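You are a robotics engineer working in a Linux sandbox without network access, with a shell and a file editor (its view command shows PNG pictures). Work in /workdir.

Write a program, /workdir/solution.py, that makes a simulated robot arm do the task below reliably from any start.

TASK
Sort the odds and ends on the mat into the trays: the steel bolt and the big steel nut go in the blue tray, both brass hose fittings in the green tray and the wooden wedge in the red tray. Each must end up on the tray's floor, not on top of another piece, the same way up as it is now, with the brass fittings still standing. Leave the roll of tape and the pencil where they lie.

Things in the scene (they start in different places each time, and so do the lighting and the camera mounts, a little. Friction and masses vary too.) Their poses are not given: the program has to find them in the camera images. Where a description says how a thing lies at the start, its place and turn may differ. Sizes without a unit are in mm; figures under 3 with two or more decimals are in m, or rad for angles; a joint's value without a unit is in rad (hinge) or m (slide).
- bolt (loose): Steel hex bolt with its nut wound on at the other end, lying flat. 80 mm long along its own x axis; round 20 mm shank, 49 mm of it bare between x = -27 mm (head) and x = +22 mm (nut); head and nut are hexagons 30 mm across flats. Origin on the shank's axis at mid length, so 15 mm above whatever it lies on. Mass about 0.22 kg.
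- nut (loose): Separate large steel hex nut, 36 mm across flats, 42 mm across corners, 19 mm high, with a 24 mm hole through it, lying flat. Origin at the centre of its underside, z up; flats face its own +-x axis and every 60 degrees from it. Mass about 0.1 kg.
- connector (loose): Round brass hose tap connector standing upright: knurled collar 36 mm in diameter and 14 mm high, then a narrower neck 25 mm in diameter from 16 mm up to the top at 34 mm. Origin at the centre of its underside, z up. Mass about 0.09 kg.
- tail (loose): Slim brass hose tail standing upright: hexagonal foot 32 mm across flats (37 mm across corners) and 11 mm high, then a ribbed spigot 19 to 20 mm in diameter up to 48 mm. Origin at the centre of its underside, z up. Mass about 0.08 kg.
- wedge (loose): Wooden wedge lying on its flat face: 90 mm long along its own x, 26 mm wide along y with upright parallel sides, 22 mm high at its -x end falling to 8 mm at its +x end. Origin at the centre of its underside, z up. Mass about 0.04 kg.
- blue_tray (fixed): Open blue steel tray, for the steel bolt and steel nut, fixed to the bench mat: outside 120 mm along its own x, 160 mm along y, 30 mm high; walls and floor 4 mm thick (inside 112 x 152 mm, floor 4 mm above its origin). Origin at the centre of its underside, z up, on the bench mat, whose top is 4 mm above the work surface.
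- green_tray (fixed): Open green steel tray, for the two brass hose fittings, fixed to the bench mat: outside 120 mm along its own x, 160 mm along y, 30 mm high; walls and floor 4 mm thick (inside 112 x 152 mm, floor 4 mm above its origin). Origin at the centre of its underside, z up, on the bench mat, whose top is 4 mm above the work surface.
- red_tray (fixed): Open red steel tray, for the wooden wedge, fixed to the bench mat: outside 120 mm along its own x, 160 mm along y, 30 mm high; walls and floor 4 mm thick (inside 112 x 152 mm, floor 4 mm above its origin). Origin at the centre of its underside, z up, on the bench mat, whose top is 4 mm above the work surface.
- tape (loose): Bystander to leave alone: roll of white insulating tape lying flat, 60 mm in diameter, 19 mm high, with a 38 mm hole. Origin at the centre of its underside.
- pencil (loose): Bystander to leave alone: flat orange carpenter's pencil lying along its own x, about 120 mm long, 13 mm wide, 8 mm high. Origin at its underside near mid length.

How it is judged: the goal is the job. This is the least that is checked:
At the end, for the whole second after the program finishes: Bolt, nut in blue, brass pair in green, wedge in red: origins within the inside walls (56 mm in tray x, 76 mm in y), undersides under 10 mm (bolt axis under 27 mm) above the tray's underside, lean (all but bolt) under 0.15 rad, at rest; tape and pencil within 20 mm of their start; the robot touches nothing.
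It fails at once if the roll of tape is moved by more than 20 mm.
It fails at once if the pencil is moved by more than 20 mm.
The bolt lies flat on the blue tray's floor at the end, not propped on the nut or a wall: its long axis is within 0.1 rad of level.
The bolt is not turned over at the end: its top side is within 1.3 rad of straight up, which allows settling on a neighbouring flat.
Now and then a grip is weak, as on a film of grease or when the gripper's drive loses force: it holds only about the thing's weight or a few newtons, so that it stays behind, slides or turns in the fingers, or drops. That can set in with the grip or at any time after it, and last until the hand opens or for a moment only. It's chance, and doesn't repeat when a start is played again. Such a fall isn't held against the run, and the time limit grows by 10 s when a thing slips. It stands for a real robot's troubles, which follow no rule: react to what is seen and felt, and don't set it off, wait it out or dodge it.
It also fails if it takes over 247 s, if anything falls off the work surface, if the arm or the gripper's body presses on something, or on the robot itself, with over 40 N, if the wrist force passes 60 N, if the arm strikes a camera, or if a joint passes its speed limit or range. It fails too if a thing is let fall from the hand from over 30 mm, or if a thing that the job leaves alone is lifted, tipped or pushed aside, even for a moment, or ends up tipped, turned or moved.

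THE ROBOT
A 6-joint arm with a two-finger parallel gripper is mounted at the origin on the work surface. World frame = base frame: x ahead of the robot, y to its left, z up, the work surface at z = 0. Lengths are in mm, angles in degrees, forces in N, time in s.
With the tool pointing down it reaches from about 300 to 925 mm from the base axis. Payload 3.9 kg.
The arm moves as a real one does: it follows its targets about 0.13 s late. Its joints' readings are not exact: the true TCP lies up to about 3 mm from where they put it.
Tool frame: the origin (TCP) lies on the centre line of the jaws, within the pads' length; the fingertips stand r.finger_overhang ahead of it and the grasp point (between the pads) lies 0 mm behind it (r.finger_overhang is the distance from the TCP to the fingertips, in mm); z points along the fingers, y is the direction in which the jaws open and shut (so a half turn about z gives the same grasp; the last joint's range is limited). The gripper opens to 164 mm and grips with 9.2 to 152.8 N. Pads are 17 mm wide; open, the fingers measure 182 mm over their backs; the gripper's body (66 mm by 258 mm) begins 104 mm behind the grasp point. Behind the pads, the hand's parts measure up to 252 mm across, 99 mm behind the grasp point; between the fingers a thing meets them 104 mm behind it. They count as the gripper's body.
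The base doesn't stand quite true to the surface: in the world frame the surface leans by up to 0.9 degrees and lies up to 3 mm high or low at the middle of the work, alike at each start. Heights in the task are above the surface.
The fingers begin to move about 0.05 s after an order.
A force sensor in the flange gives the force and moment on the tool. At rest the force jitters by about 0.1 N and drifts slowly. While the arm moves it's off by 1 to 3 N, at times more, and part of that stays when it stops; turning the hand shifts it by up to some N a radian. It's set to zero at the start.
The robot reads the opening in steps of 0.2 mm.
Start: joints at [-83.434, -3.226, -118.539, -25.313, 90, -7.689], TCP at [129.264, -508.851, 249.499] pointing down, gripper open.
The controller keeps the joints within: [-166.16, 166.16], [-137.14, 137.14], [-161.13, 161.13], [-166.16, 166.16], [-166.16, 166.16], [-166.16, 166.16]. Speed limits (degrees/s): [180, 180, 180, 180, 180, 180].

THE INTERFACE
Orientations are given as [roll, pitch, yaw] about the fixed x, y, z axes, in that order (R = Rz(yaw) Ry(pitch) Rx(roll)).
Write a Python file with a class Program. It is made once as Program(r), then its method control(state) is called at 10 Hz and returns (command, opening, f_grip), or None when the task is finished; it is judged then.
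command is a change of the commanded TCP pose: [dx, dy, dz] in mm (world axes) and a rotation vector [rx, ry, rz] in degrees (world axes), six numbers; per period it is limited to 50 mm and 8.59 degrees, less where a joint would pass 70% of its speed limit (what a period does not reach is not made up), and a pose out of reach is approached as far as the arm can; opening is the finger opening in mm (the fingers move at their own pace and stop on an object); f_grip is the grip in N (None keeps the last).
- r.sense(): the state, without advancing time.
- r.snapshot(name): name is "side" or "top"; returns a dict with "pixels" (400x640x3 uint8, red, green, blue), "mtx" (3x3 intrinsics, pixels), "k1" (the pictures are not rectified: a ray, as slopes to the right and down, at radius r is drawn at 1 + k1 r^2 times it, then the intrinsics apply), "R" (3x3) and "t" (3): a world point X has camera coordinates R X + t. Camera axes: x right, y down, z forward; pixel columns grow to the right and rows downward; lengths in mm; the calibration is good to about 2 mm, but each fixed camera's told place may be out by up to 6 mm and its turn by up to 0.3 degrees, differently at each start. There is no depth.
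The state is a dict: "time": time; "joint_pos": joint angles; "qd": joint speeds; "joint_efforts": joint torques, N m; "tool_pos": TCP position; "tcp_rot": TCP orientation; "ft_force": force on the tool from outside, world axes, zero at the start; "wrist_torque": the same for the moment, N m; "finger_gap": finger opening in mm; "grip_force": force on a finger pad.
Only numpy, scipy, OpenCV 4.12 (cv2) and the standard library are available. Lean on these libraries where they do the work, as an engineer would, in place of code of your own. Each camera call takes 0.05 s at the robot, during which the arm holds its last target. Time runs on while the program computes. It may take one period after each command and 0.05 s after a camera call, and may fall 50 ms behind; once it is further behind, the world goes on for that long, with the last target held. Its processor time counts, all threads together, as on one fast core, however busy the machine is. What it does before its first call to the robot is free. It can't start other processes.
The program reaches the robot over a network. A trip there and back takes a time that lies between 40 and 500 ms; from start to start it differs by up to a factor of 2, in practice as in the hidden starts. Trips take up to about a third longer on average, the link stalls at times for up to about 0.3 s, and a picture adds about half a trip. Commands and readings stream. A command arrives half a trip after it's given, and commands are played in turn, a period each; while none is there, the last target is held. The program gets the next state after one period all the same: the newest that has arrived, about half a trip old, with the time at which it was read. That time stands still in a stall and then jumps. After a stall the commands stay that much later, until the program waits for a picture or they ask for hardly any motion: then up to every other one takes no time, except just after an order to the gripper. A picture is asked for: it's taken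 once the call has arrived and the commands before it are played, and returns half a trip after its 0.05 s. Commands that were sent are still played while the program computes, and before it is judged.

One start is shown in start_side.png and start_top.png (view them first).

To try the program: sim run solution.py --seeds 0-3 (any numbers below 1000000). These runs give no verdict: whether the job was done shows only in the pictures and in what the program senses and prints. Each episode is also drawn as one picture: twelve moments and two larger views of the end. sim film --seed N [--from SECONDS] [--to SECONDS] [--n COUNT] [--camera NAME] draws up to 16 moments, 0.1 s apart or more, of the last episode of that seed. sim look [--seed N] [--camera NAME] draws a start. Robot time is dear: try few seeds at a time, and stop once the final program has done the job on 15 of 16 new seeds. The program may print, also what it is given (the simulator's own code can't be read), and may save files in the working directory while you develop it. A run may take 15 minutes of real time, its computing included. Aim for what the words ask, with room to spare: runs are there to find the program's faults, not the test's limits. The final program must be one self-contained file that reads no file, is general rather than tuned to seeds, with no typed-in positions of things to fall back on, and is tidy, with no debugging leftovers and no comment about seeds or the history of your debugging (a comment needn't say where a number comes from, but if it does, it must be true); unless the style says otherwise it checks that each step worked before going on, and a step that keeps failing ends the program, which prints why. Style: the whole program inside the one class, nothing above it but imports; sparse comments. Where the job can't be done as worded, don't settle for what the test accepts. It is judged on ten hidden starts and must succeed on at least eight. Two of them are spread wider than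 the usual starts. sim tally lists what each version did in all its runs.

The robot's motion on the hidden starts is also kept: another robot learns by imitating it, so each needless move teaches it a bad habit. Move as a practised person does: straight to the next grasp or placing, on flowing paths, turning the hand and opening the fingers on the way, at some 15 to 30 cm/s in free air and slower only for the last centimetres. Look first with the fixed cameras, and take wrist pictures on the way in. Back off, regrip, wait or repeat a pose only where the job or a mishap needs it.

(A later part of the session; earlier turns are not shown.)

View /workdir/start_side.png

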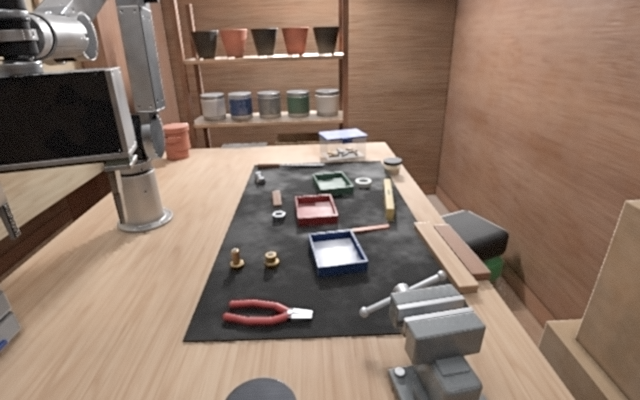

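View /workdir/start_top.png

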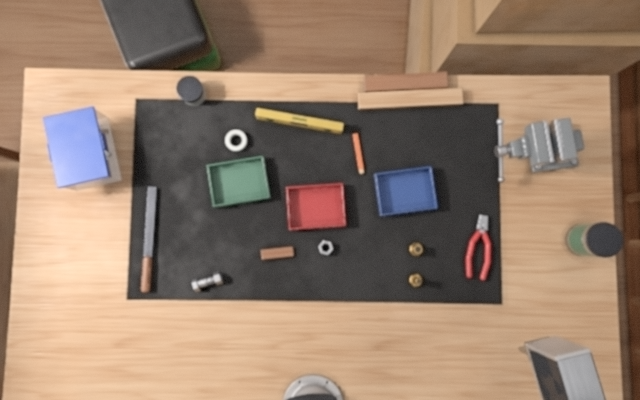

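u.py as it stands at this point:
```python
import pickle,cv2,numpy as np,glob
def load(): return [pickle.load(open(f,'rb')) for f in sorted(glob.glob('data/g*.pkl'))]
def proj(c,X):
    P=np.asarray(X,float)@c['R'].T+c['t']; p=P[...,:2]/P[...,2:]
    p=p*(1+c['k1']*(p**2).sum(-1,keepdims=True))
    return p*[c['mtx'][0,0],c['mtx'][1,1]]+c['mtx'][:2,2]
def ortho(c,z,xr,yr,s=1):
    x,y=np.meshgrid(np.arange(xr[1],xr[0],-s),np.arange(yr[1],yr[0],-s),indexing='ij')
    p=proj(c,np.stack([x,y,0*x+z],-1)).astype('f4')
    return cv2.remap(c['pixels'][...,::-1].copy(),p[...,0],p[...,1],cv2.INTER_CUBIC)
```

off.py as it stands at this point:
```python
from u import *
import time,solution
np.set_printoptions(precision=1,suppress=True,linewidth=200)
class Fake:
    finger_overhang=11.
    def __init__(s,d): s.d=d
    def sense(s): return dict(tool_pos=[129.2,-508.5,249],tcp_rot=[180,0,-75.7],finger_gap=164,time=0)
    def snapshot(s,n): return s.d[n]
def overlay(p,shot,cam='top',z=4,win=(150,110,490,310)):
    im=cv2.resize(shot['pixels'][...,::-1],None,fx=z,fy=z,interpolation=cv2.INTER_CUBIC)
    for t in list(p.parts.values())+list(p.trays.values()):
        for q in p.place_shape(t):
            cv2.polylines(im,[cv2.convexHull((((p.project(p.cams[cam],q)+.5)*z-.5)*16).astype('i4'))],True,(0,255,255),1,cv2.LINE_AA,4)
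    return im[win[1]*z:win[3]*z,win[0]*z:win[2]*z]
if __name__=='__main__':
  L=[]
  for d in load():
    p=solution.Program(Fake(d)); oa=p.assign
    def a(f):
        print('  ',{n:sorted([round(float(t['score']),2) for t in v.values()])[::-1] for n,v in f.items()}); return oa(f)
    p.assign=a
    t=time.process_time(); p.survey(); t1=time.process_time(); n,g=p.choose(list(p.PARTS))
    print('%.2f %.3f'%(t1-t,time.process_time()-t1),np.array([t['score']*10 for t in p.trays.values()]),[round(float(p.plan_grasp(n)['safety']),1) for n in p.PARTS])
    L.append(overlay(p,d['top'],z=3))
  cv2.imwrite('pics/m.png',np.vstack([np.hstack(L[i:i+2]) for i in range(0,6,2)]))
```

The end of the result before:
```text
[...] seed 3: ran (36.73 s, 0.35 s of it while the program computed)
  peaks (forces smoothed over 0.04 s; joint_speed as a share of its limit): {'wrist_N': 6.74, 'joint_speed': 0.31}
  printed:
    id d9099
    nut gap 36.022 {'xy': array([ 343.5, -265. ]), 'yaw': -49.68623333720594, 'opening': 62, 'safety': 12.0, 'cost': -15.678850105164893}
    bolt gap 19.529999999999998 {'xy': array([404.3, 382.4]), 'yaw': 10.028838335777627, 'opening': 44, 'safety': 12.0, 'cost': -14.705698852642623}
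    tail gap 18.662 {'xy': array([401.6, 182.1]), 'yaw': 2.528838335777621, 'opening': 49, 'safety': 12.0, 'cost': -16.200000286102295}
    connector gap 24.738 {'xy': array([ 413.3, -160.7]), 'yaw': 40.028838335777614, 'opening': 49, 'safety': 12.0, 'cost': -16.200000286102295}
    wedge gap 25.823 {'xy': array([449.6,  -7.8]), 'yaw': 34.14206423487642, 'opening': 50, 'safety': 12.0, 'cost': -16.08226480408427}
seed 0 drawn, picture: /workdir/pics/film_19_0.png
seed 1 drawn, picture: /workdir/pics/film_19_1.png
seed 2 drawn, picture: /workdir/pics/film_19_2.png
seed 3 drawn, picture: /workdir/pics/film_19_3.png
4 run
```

```bash
cd /workdir; cat >> u.py <<'E'
def run(i):
    f=open('data/r_%s.pkl'%i,'rb'); L=[];S=[]
    while True:
        try: x=pickle.load(f)
        except Exception: break
        (L if x[0]=='log' else S).append(x)
    return L,S
E
cat > lg.py <<'E'
from u import *
import sys
np.set_printoptions(precision=1,suppress=True,linewidth=200)
L,S=run(sys.argv[1]); a,b=map(float,sys.argv[2:4])
for _,st,p,y,t,op,c in L:
    if a<=st['time']<=b: print('%.2f'%st['time'],p,'%.0f %.0f op %.0f |'%(y,t,op),st['tool_pos'],st['ft_force'],'gap %.1f f %.1f'%(st['finger_gap'],st['grip_force']),'%.3f'%c if c>.02 else '')
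E
python3 lg.py b1c95 3.5 8; echo; python3 lg.py 0e70f 27 32
```

View /workdir/pics/film_19_0.png

View /workdir/pics/film_19_1.png

View /workdir/pics/film_19_2.png

```text
3.56 [ 361.9 -264.    33.3] -76 0 op 49 | [ 359.9 -267.2   70.8] [0.5 0.7 0.3] gap 49.0 f 0.0 
3.66 [ 361.9 -264.    33.3] -76 0 op 0 | [ 361.7 -265.2   58.5] [ 0.1  0.6 -0.5] gap 49.0 f 0.0 
3.75 [ 361.9 -264.    33.3] -76 0 op 0 | [ 362.1 -264.6   48.2] [ 1.2  0.6 -0.9] gap 49.0 f 0.0 
3.87 [ 361.9 -264.    33.3] -76 0 op 0 | [ 362.  -264.3   38.9] [-0.1  0.4 -0.9] gap 49.0 f 0.0 
3.96 [ 361.9 -264.    33.3] -76 0 op 0 | [ 362.  -264.3   35.6] [-0.2  0.5 -0.2] gap 49.0 f 0.0 
4.05 [ 361.9 -264.    33.3] -76 0 op 0 | [ 362.1 -264.4   34.5] [-0.3  0.5  0.1] gap 48.8 f 0.0 
4.16 [ 361.9 -264.    33.3] -76 0 op 0 | [ 362.2 -264.4   34.2] [-0.1  0.4  0.2] gap 37.5 f 0.0 
4.26 [ 361.9 -264.    33.3] -76 0 op 0 | [ 362.1 -264.4   34.1] [0.7 0.5 0.8] gap 24.7 f 12.0 
4.35 [ 362.2 -264.5   35.5] -76 0 op 0 | [ 362.2 -264.5   34.1] [-1.3  1.6  3.4] gap 24.7 f 12.0 
4.45 [ 362.2 -264.5   42.7] -76 0 op 0 | [ 362.2 -264.5   34. ] [-1.8  1.6  4.7] gap 24.7 f 12.0 
4.55 [ 362.2 -264.5   55.4] -76 0 op 0 | [ 362.2 -264.5   34. ] [-2.   2.1  5.9] gap 24.7 f 12.0 
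4.66 [ 364.2 -264.5   69.6] -76 0 op 0 | [ 362.1 -264.5   33.9] [-0.1 -0.1  1.1] gap 24.7 f 12.0 
4.76 [ 371.1 -264.5   80.4] -76 0 op 0 | [ 362.1 -264.5   33.9] [0.2 0.  1.2] gap 24.7 f 12.0 
4.85 [ 384.5 -264.6   84.9] -76 0 op 0 | [ 361.7 -264.    34. ] [ 0.8  0.  -1.1] gap 24.5 f 12.0 
4.96 [ 404.6 -264.7   85.3] -76 0 op 0 | [ 360.9 -263.2   38.1] [-0.4 -0.3 -2.6] gap 24.5 f 12.0 
5.05 [ 429.7 -264.9   85.4] -76 0 op 0 | [ 361.  -263.3   46.7] [-1.2  1.3  0.9] gap 22.6 f 9.6 
5.16 [ 429.7 -264.9   85.4] -76 0 op 0 | [ 362.5 -264.    60.5] [-1.1 -0.3  0.2] gap 2.6 f 0.0 
5.26 [ 429.7 -264.9   85.4] -76 0 op 0 | [ 367.2 -264.3   72.4] [-1.6  0.8  0.1] gap 0.4 f 0.0 
5.36 [ 429.7 -264.9   85.4] -76 0 op 0 | [ 377.2 -264.5   80.2] [-1.6 -0.4  0.8] gap 0.4 f 0.0 
5.45 [ 429.7 -264.9   85.4] -76 0 op 0 | [ 392.  -264.9   83.7] [-1.6  0.   0.4] gap 0.4 f 0.0 
5.56 [ 429.7 -264.9   85.4] -76 0 op 0 | [ 414.4 -265.3   85. ] [ 4.1 -0.1  0.6] gap 0.4 f 0.0 
5.65 [ 429.7 -264.9   85.4] -76 0 op 0 | [ 424.9 -265.1   85.2] [ 1.7  0.3 -0.6] gap 0.4 f 0.0 
5.75 [ 429.7 -264.9   85.4] -76 0 op 0 | [ 427.9 -264.8   84.9] [0.4 0.5 0. ] gap 0.4 f 0.0 
5.86 [ 429.7 -264.9   85.4] -76 0 op 0 | [ 428.8 -264.8   85. ] [-0.1 -0.1 -0.1] gap 0.4 f 0.0 
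5.96 [ 429.7 -264.9   85.4] -76 0 op 0 | [ 429.  -264.8   85. ] [-0.4  0.3  0.1] gap 0.4 f 0.0 
6.06 [ 429.7 -264.9   85.4] -76 0 op 0 | [ 429.2 -264.8   85.1] [-0.5 -0.  -0.1] gap 0.4 f 0.0 
6.15 [ 429.4 -265.    85.6] -76 0 op 0 | [ 429.3 -264.8   85.1] [-0.6  0.3  0.1] gap 0.4 f 0.0 
6.26 [ 427.1 -265.3   86.9] -75 0 op 0 | [ 429.4 -264.8   85.1] [-0.8  0.4 -0.2] gap 0.4 f 0.0 
6.36 [ 421.6 -266.3   90.1] -73 0 op 0 | [ 429.4 -264.9   85.1] [-0.5  0.4 -0. ] gap 0.4 f 0.0 
6.46 [ 412.1 -268.    95.5] -69 0 op 0 | [ 429.5 -264.8   85.1] [-1.1  0.3  0.2] gap 0.4 f 0.0 
6.55 [ 399.2 -270.3  103. ] -64 0 op 0 | [ 429.5 -264.8   85.1] [-0.6  0.3  0.1] gap 0.4 f 0.0 
6.66 [ 384.1 -272.9  111.6] -58 0 op 0 | [ 429.4 -264.7   85. ] [-0.7  0.1 -0.4] gap 0.4 f 0.0 
6.76 [ 368.6 -275.6  120.5] -53 0 op 0 | [ 428.6 -265.1   86.2] [0.9 0.1 0.1] gap 0.4 f 0.0 
6.86 [ 353.1 -278.4  129.4] -47 0 op 0 | [ 424.5 -265.8   88.4] [ 1.9  1.4 -0.8] gap 0.4 f 0.0 
6.94 [ 337.6 -281.1  138.3] -41 0 op 0 | [ 418.6 -266.9   91.9] [ 1.7  1.3 -0.3] gap 0.4 f 0.0 
7.04 [ 322.1 -283.8  147.2] -35 0 op 0 | [ 408.2 -268.9   97.9] [ 2.2  1.4 -1. ] gap 0.4 f 0.0 
7.16 [ 306.6 -286.5  156.1] -29 0 op 0 | [ 392.7 -271.7  107. ] [ 1.1  2.6 -0.8] gap 0.4 f 0.0 
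7.26 [ 291.1 -289.3  165. ] -23 0 op 0 | [ 377.8 -274.4  115.7] [ 1.9  1.2 -0.5] gap 0.4 f 0.0 
7.36 [ 275.6 -292.   173.8] -17 0 op 0 | [ 362.4 -277.2  124.6] [0.7 1.9 0.5] gap 0.4 f 0.0 
7.46 [ 260.5 -294.6  182.5] -12 0 op 0 | [ 346.9 -280.   133.5] [2.7 2.4 0.7] gap 0.4 f 0.0 
7.55 [ 247.6 -296.9  189.9] -7 0 op 0 | [ 332.9 -282.5  141.6] [1.8 2.4 0. ] gap 0.4 f 0.0 
7.66 [ 238.2 -298.6  195.3] -3 0 op 0 | [ 316.9 -285.3  150.7] [1.8 3.1 0.1] gap 0.4 f 0.0 
7.76 [ 232.6 -299.5  198.5] -1 0 op 0 | [ 301.5 -288.   159.5] [2.8 3.3 1.1] gap 0.4 f 0.0 
7.86 [ 230.3 -299.9  199.8] -0 0 op 0 | [ 286.1 -290.7  168.4] [ 2.5  4.4 -0.1] gap 0.4 f 0.0 
7.97 [ 230. -300.  200.] 0 0 op 0 | [ 269.2 -292.9  176.9] [ 2.9  5.8 -0.2] gap 0.4 f 0.0 

27.22 [ 482.9 -205.1   20.3] -37 0 op 0 | [ 483.5 -205.5   29.9] [-5.9 -0.4 -0.6] gap 44.1 f 0.0 
27.31 [ 482.9 -205.1   20.3] -37 0 op 0 | [ 483.  -205.3   24.4] [-5.5 -1.  -1.6] gap 44.1 f 0.0 
27.42 [ 482.9 -205.1   20.3] -37 0 op 0 | [ 483.  -205.3   22.3] [-5.4 -0.7  0.5] gap 44.1 f 0.0 
27.52 [ 482.9 -205.1   20.3] -37 0 op 0 | [ 482.9 -205.3   21.2] [-5.5 -0.5  0.3] gap 43.0 f 0.0 
27.62 [ 482.9 -205.1   20.3] -37 0 op 0 | [ 482.8 -205.2   20.5] [-5.7 -0.6  0.4] gap 31.5 f 0.0 
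27.72 [ 482.9 -205.1   20.3] -37 0 op 0 | [ 483.  -204.9   20.4] [-5.8  0.3  1.4] gap 19.5 f 16.1 
27.81 [ 483.  -204.9   21.8] -37 0 op 0 | [ 483.  -204.9   20.4] [-6.9  0.7  4.1] gap 19.5 f 16.0 
27.92 [ 483.  -204.9   29.4] -37 0 op 0 | [ 483.  -205.    20.4] [-3.9 -0.3  1.1] gap 19.5 f 16.0 
28.02 [ 483.1 -205.    42.7] -37 0 op 0 | [ 482.9 -204.9   20.2] [-4.9  0.4  1.7] gap 19.5 f 16.0 
28.12 [ 485.4 -205.    57.1] -37 0 op 0 | [ 482.9 -205.    20.2] [-4.3  0.8  1.6] gap 19.5 f 16.0 
28.21 [ 493.  -205.    67.5] -36 0 op 0 | [ 482.9 -205.    20.2] [-4.4  0.9  1.6] gap 19.5 f 16.0 
28.32 [ 507.6 -205.1   71.3] -34 0 op 0 | [ 482.8 -205.    20.2] [-4.3  0.5  1.5] gap 19.5 f 16.0 
28.42 [ 529.  -205.3   71.6] -32 0 op 0 | [ 482.1 -205.    20.4] [-5.8 -0.7 -2.4] gap 19.5 f 16.0 
28.52 [ 555.2 -205.5   71.7] -29 0 op 0 | [ 480.8 -204.4   24.3] [-6.3 -1.3 -4.3] gap 19.5 f 16.0 
28.61 [ 583.2 -205.7   71.9] -25 0 op 0 | [ 481.1 -204.5   33.3] [-7.4 -0.   6.5] gap 17.1 f 17.7 
28.72 [ 583.2 -205.7   71.9] -25 0 op 0 | [ 482.7 -205.1   46.3] [-6.5 -0.2 -1.1] gap 2.0 f 0.0 
28.82 [ 583.2 -205.7   71.9] -25 0 op 0 | [ 487.  -205.2   58. ] [-7.8 -1.3 -0.2] gap 0.4 f 0.0 
28.91 [ 583.2 -205.7   71.9] -25 0 op 0 | [ 496.  -205.5   65.6] [-7.7 -0.8  0.8] gap 0.4 f 0.0 
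29.02 [ 583.2 -205.7   71.9] -25 0 op 0 | [ 515.3 -205.9   70.4] [-7.4  0.2  1.2] gap 0.4 f 0.0 
29.12 [ 583.2 -205.7   71.9] -25 0 op 0 | [ 535.9 -206.2   71.3] [-6.6 -0.7  0.6] gap 0.4 f 0.0 
29.23 [ 583.2 -205.7   71.9] -25 0 op 0 | [ 563.5 -206.5   71.6] [-3.6 -2.8 -0.5] gap 0.4 f 0.0 
29.30 [ 583.2 -205.7   71.9] -25 0 op 0 | [ 575.5 -206.4   71.8] [-4.5 -1.9  0.4] gap 0.4 f 0.0 
29.42 [ 583.2 -205.7   71.9] -25 0 op 0 | [ 580.7 -206.    71.5] [-6.6 -1.7 -0. ] gap 0.4 f 0.0 
29.52 [ 583.2 -205.7   71.9] -25 0 op 0 | [ 581.8 -206.    71.5] [-7.4 -1.4 -0.5] gap 0.4 f 0.0 
29.61 [ 583.2 -205.7   71.9] -25 0 op 0 | [ 582.1 -206.    71.6] [-7.4 -1.4 -0.6] gap 0.4 f 0.0 
29.72 [ 582.6 -205.8   72.1] -25 0 op 0 | [ 582.4 -206.    71.6] [-7.4 -1.7 -0.5] gap 0.4 f 0.0 
29.81 [ 578.8 -206.8   73.4] -25 0 op 0 | [ 582.5 -205.9   71.6] [-7.4 -1.1 -0.1] gap 0.4 f 0.0 
29.92 [ 569.6 -209.3   76.8] -24 0 op 0 | [ 582.7 -205.8   71.5] [-7.5 -1.2 -0.3] gap 0.4 f 0.0 
30.00 [ 553.8 -213.5   82.5] -23 0 op 0 | [ 582.7 -205.7   71.6] [-7.5 -1.4 -0.5] gap 0.4 f 0.0 
30.11 [ 532.5 -219.2   90.3] -22 0 op 0 | [ 582.8 -205.7   71.6] [-7.4 -1.7 -0.4] gap 0.4 f 0.0 
30.15 [ 507.8 -225.8   99.2] -20 0 op 0 | [ 582.8 -205.7   71.5] [-7.5 -1.6 -0.1] gap 0.4 f 0.0 
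30.15 [ 482.5 -232.5  108.4] -18 0 op 0 | [ 582.8 -205.7   71.5] [-7.5 -1.6 -0.1] gap 0.4 f 0.0 
30.42 [ 457.2 -239.3  117.6] -16 0 op 0 | [ 581.7 -205.8   72.2] [-5.5 -1.6 -0.4] gap 0.4 f 0.0 
30.52 [ 431.9 -246.1  126.8] -15 0 op 0 | [ 575.3 -207.2   74.1] [-7.5 -2.3  0.1] gap 0.4 f 0.0 
30.62 [ 406.6 -252.8  135.9] -13 0 op 0 | [ 570.4 -208.6   75.9] [-5.1 -1.2 -0.6] gap 0.4 f 0.0 
30.71 [ 381.3 -259.6  145.1] -11 0 op 0 | [ 561.3 -211.2   79.2] [-5.8 -0.9 -0.7] gap 0.4 f 0.0 
30.82 [ 355.9 -266.4  154.3] -9 0 op 0 | [ 543.2 -216.5   86.4] [-5.8 -1.7 -0.1] gap 0.4 f 0.0 
30.91 [ 330.6 -273.1  163.5] -7 0 op 0 | [ 523.  -222.3   94. ] [-6.8 -2.2 -0.3] gap 0.4 f 0.0 
31.02 [ 305.3 -279.9  172.7] -5 0 op 0 | [ 496.6 -229.5  103.8] [-7.6 -1.8 -0.3] gap 0.4 f 0.0 
31.12 [ 280.6 -286.5  181.6] -4 0 op 0 | [ 471.5 -236.3  113. ] [-7.3 -2.9 -0.5] gap 0.4 f 0.0 
31.22 [ 259.3 -292.2  189.4] -2 0 op 0 | [ 446.2 -243.1  122.2] [-6.9 -2.5 -0.2] gap 0.4 f 0.0 
31.31 [ 243.6 -296.4  195.1] -1 0 op 0 | [ 423.  -249.4  130.6] [-7.1 -1.7 -1. ] gap 0.4 f 0.0 
31.42 [ 234.3 -298.8  198.4] -0 0 op 0 | [ 395.5 -256.7  140.6] [-8.4 -3.6 -0.4] gap 0.4 f 0.0 
31.52 [ 230.6 -299.9  199.8] -0 0 op 0 | [ 368.1 -264.1  150.5] [-8.2 -3.2 -0.4] gap 0.4 f 0.0 
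31.62 [ 230. -300.  200.] 0 0 op 0 | [ 344.9 -270.3  158.9] [-8.7 -3.5  0.4] gap 0.4 f 0.0 
31.72 [ 230. -300.  200.] 0 0 op 0 | [ 319.5 -277.1  168. ] [-9.1 -2.8 -0.4] gap 0.4 f 0.0
```

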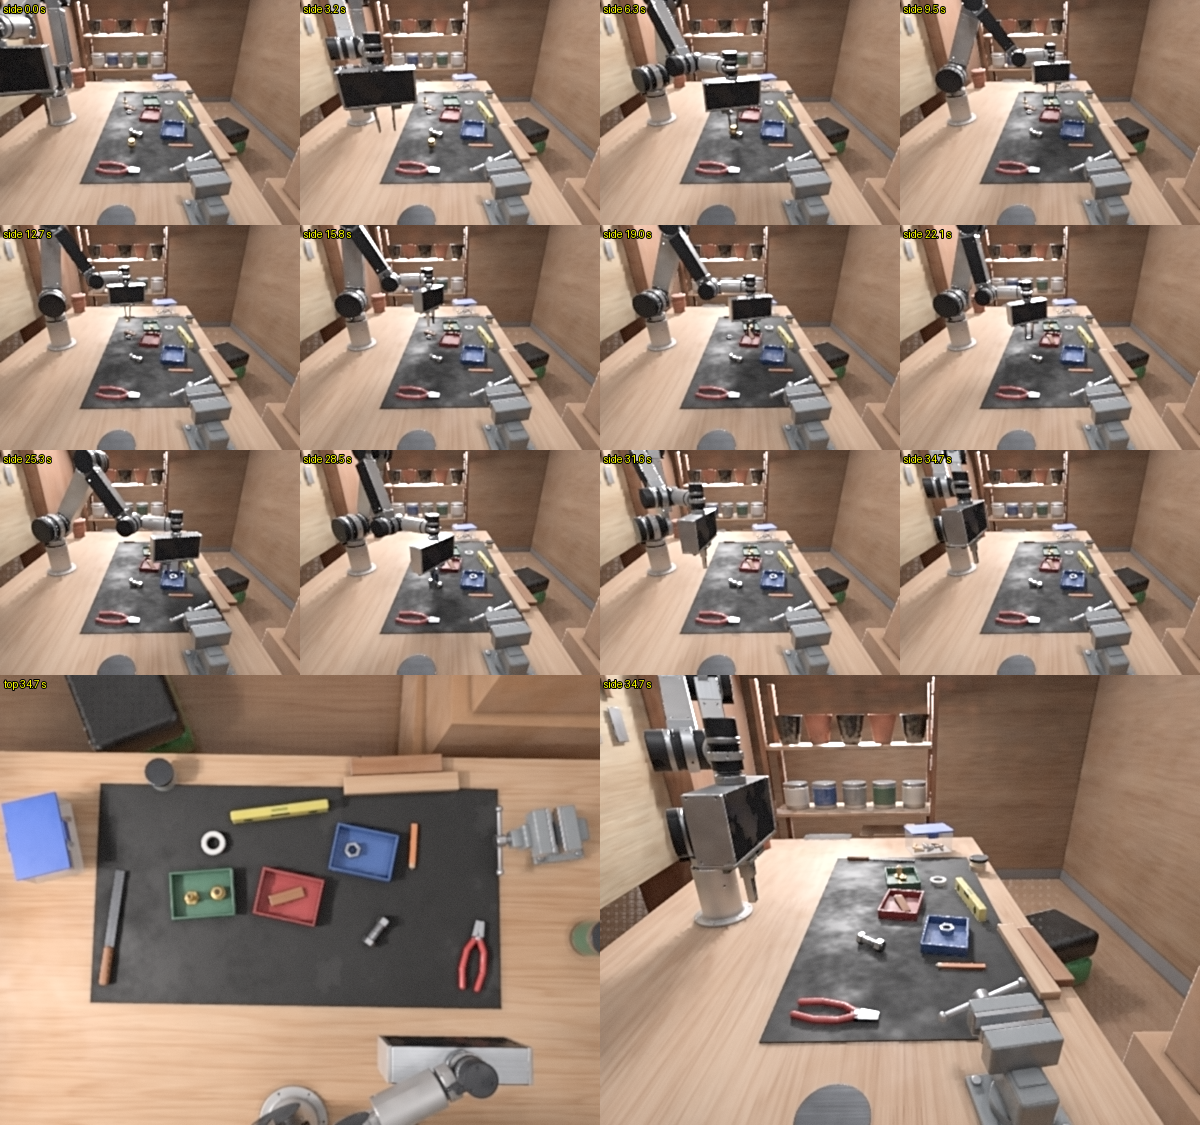

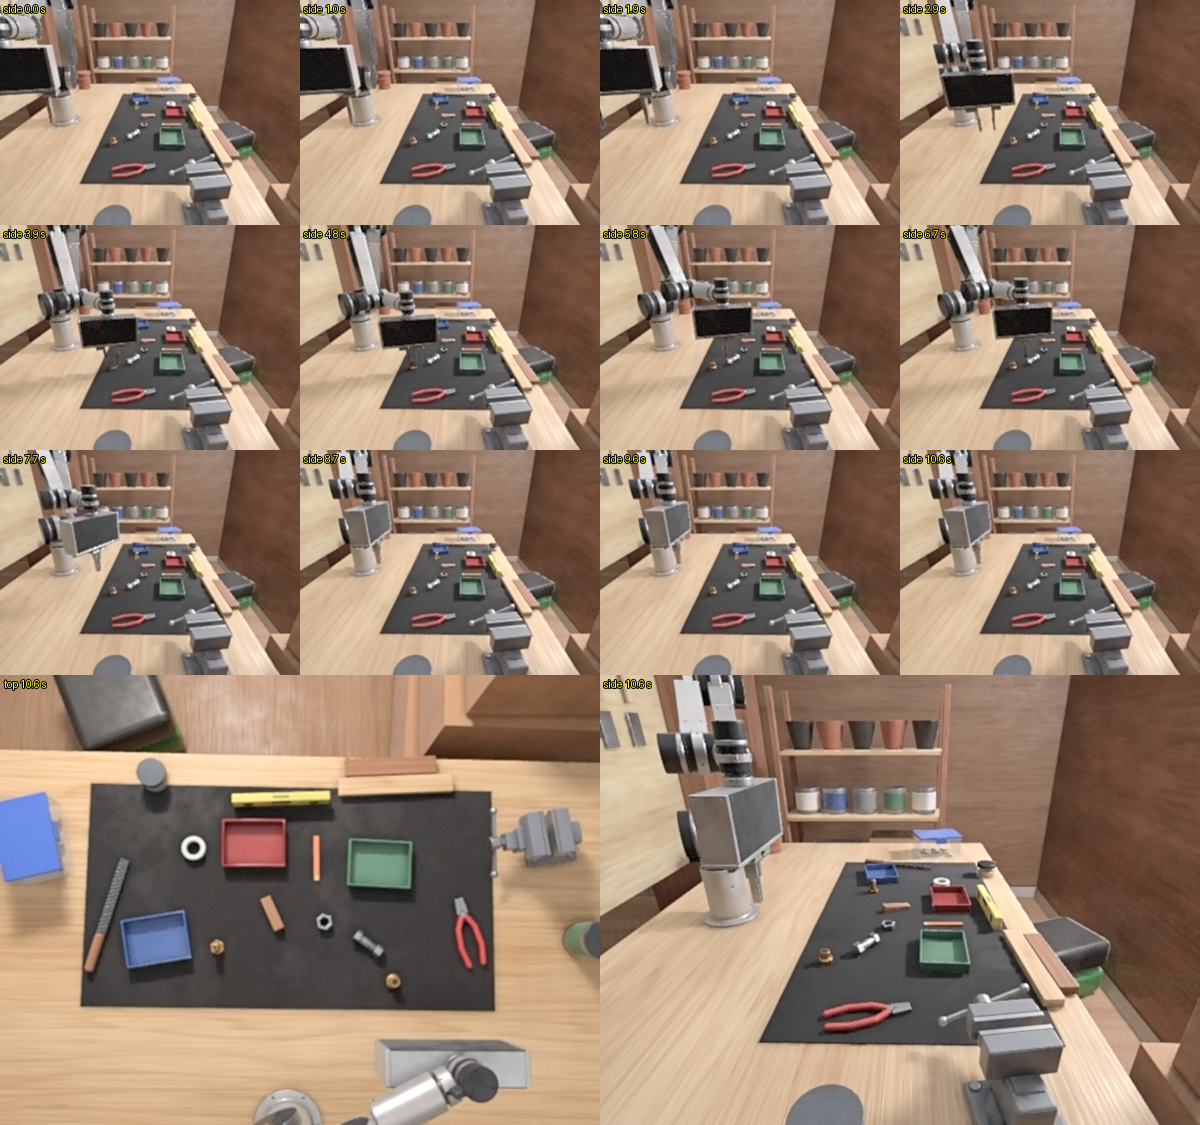

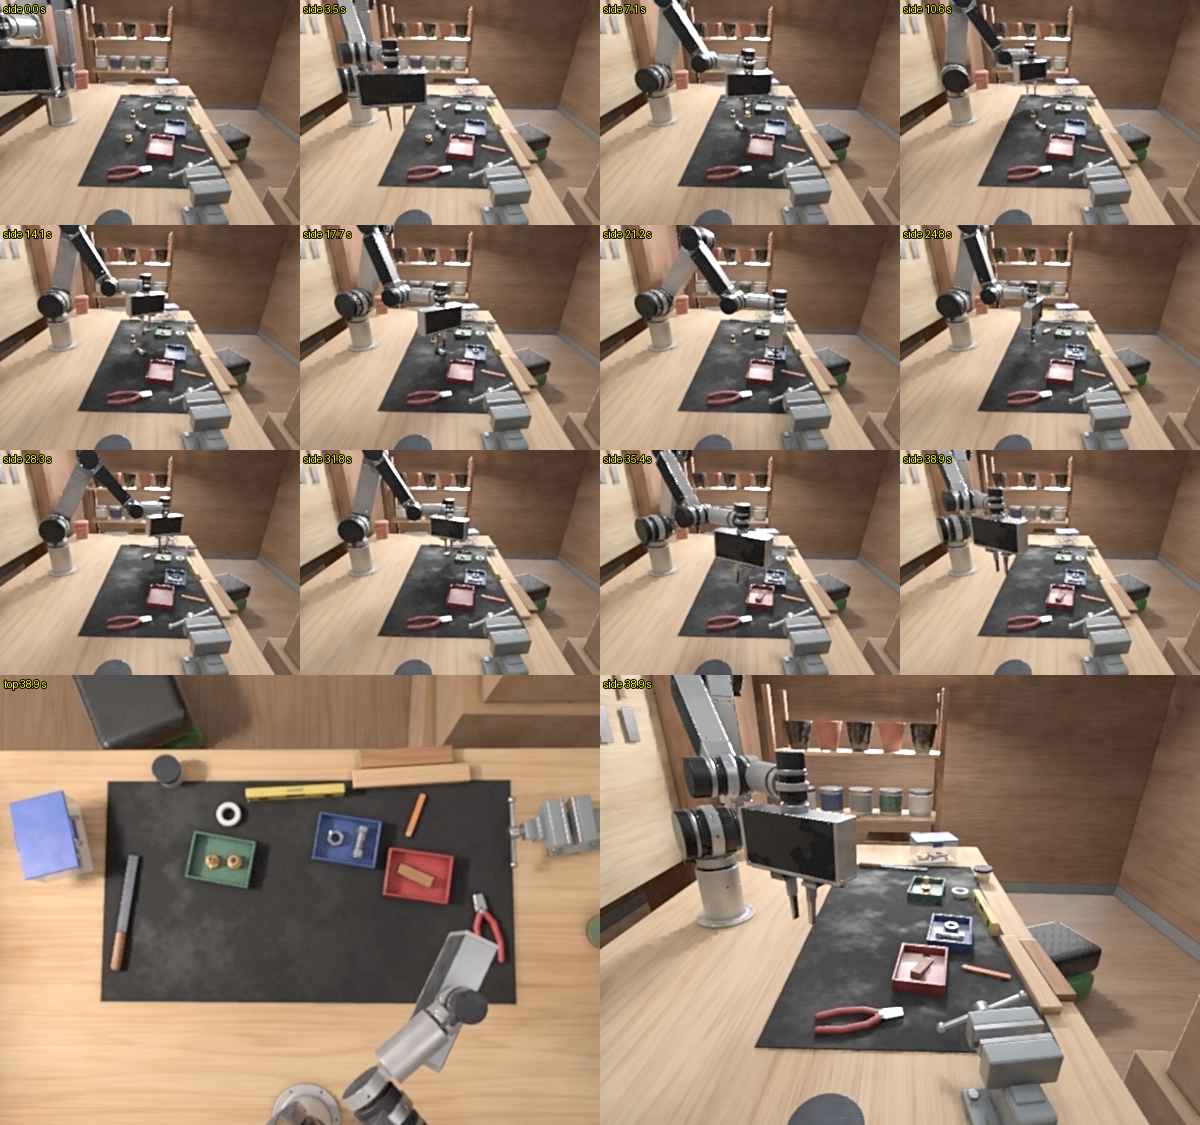

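```bash
cd /workdir; cat > k.py <<'E'
from off import *
np.set_printoptions(precision=2,suppress=True,linewidth=200)
Q=[];P=[]
for i in ('0e70f','bb1dc','d9099'):
    L,S=run(i); Q+=[l[1]['joint_pos'] for l in L]; P+=[l[1]['tool_pos'] for l in L]
Q=np.radians(Q);P=np.array(P)
r=P[:,0]*np.cos(Q[:,0])+P[:,1]*np.sin(Q[:,0]); lat=-P[:,0]*np.sin(Q[:,0])+P[:,1]*np.cos(Q[:,0]); print('lat',lat.mean(),lat.std())
print(np.degrees(Q.min(0)),np.degrees(Q.max(0)))
for s in (1,-1):
    A=np.c_[np.sin(Q[:,1]),np.sin(Q[:,1]+s*Q[:,2]),np.ones(len(Q))]; k=np.linalg.lstsq(A,r,rcond=None)[0]; 
    B=np.c_[np.cos(Q[:,1]),np.cos(Q[:,1]+s*Q[:,2]),np.ones(len(Q))]; k2=np.linalg.lstsq(B,P[:,2],rcond=None)[0]
    print(s,k,(A@k-r).std(),k2,(B@k2-P[:,2]).std())
print(np.degrees(Q[::150]))
# final pictures
R=[]
for i in ('0e70f','bb1dc','d9099'):
    L,S=run(i); p=solution.Program(Fake({'top':S[0][1],'side':S[1][1]})); p.survey(); p.parts=S[2][2]
    R.append(overlay(p,S[2][1],z=5,win=(170,120,490,260)))
    print((S[2][1]['pixels'][120:300,150:480].astype(float)/(S[0][1]['pixels'][120:300,150:480]+.1)).reshape(-1,3).__class__, np.median((S[2][1]['pixels'][120:300,150:480]/(S[0][1]['pixels'][120:300,150:480]+.1)).reshape(-1,3),0))
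cv2.imwrite('pics/m.png',np.vstack(R))
E
python3 k.py
```

View /workdir/pics/m.png

```text
lat 70.23108031147281 0.051824569854897085
[ -83.44  -10.88 -151.25  -82.63   89.94  -77.52] [  36.95   39.28 -101.84  -25.29   90.06  134.06]
1 [ 189.03 -416.74  113.86] 50.520765831544985 [ 1631.11   214.86 -1369.6 ] 28.1119358027237
-1 [423.02 355.57 222.63] 0.3816794580725786 [422.79 355.58 -20.61] 0.28832679997749117
[[ -83.44   -3.22 -118.57  -25.29   90.     -7.69]
 [   9.53   21.65 -148.48  -80.2    90.     36.48]
 [ -44.59   -3.7  -138.63  -45.02   90.01  -34.65]
 [ -11.63   39.15 -102.85  -51.93   90.01   66.13]
 [  17.6    26.83 -126.29  -62.97   90.    134.06]
 [  36.17   27.69 -130.38  -68.11   89.97   26.14]
 [ -37.5    27.46 -123.29  -60.56   90.01  -77.52]]
<class 'numpy.ndarray'> [1. 1. 1.]
<class 'numpy.ndarray'> [1. 1. 1.]
<class 'numpy.ndarray'> [0.99 0.99 0.99]
```

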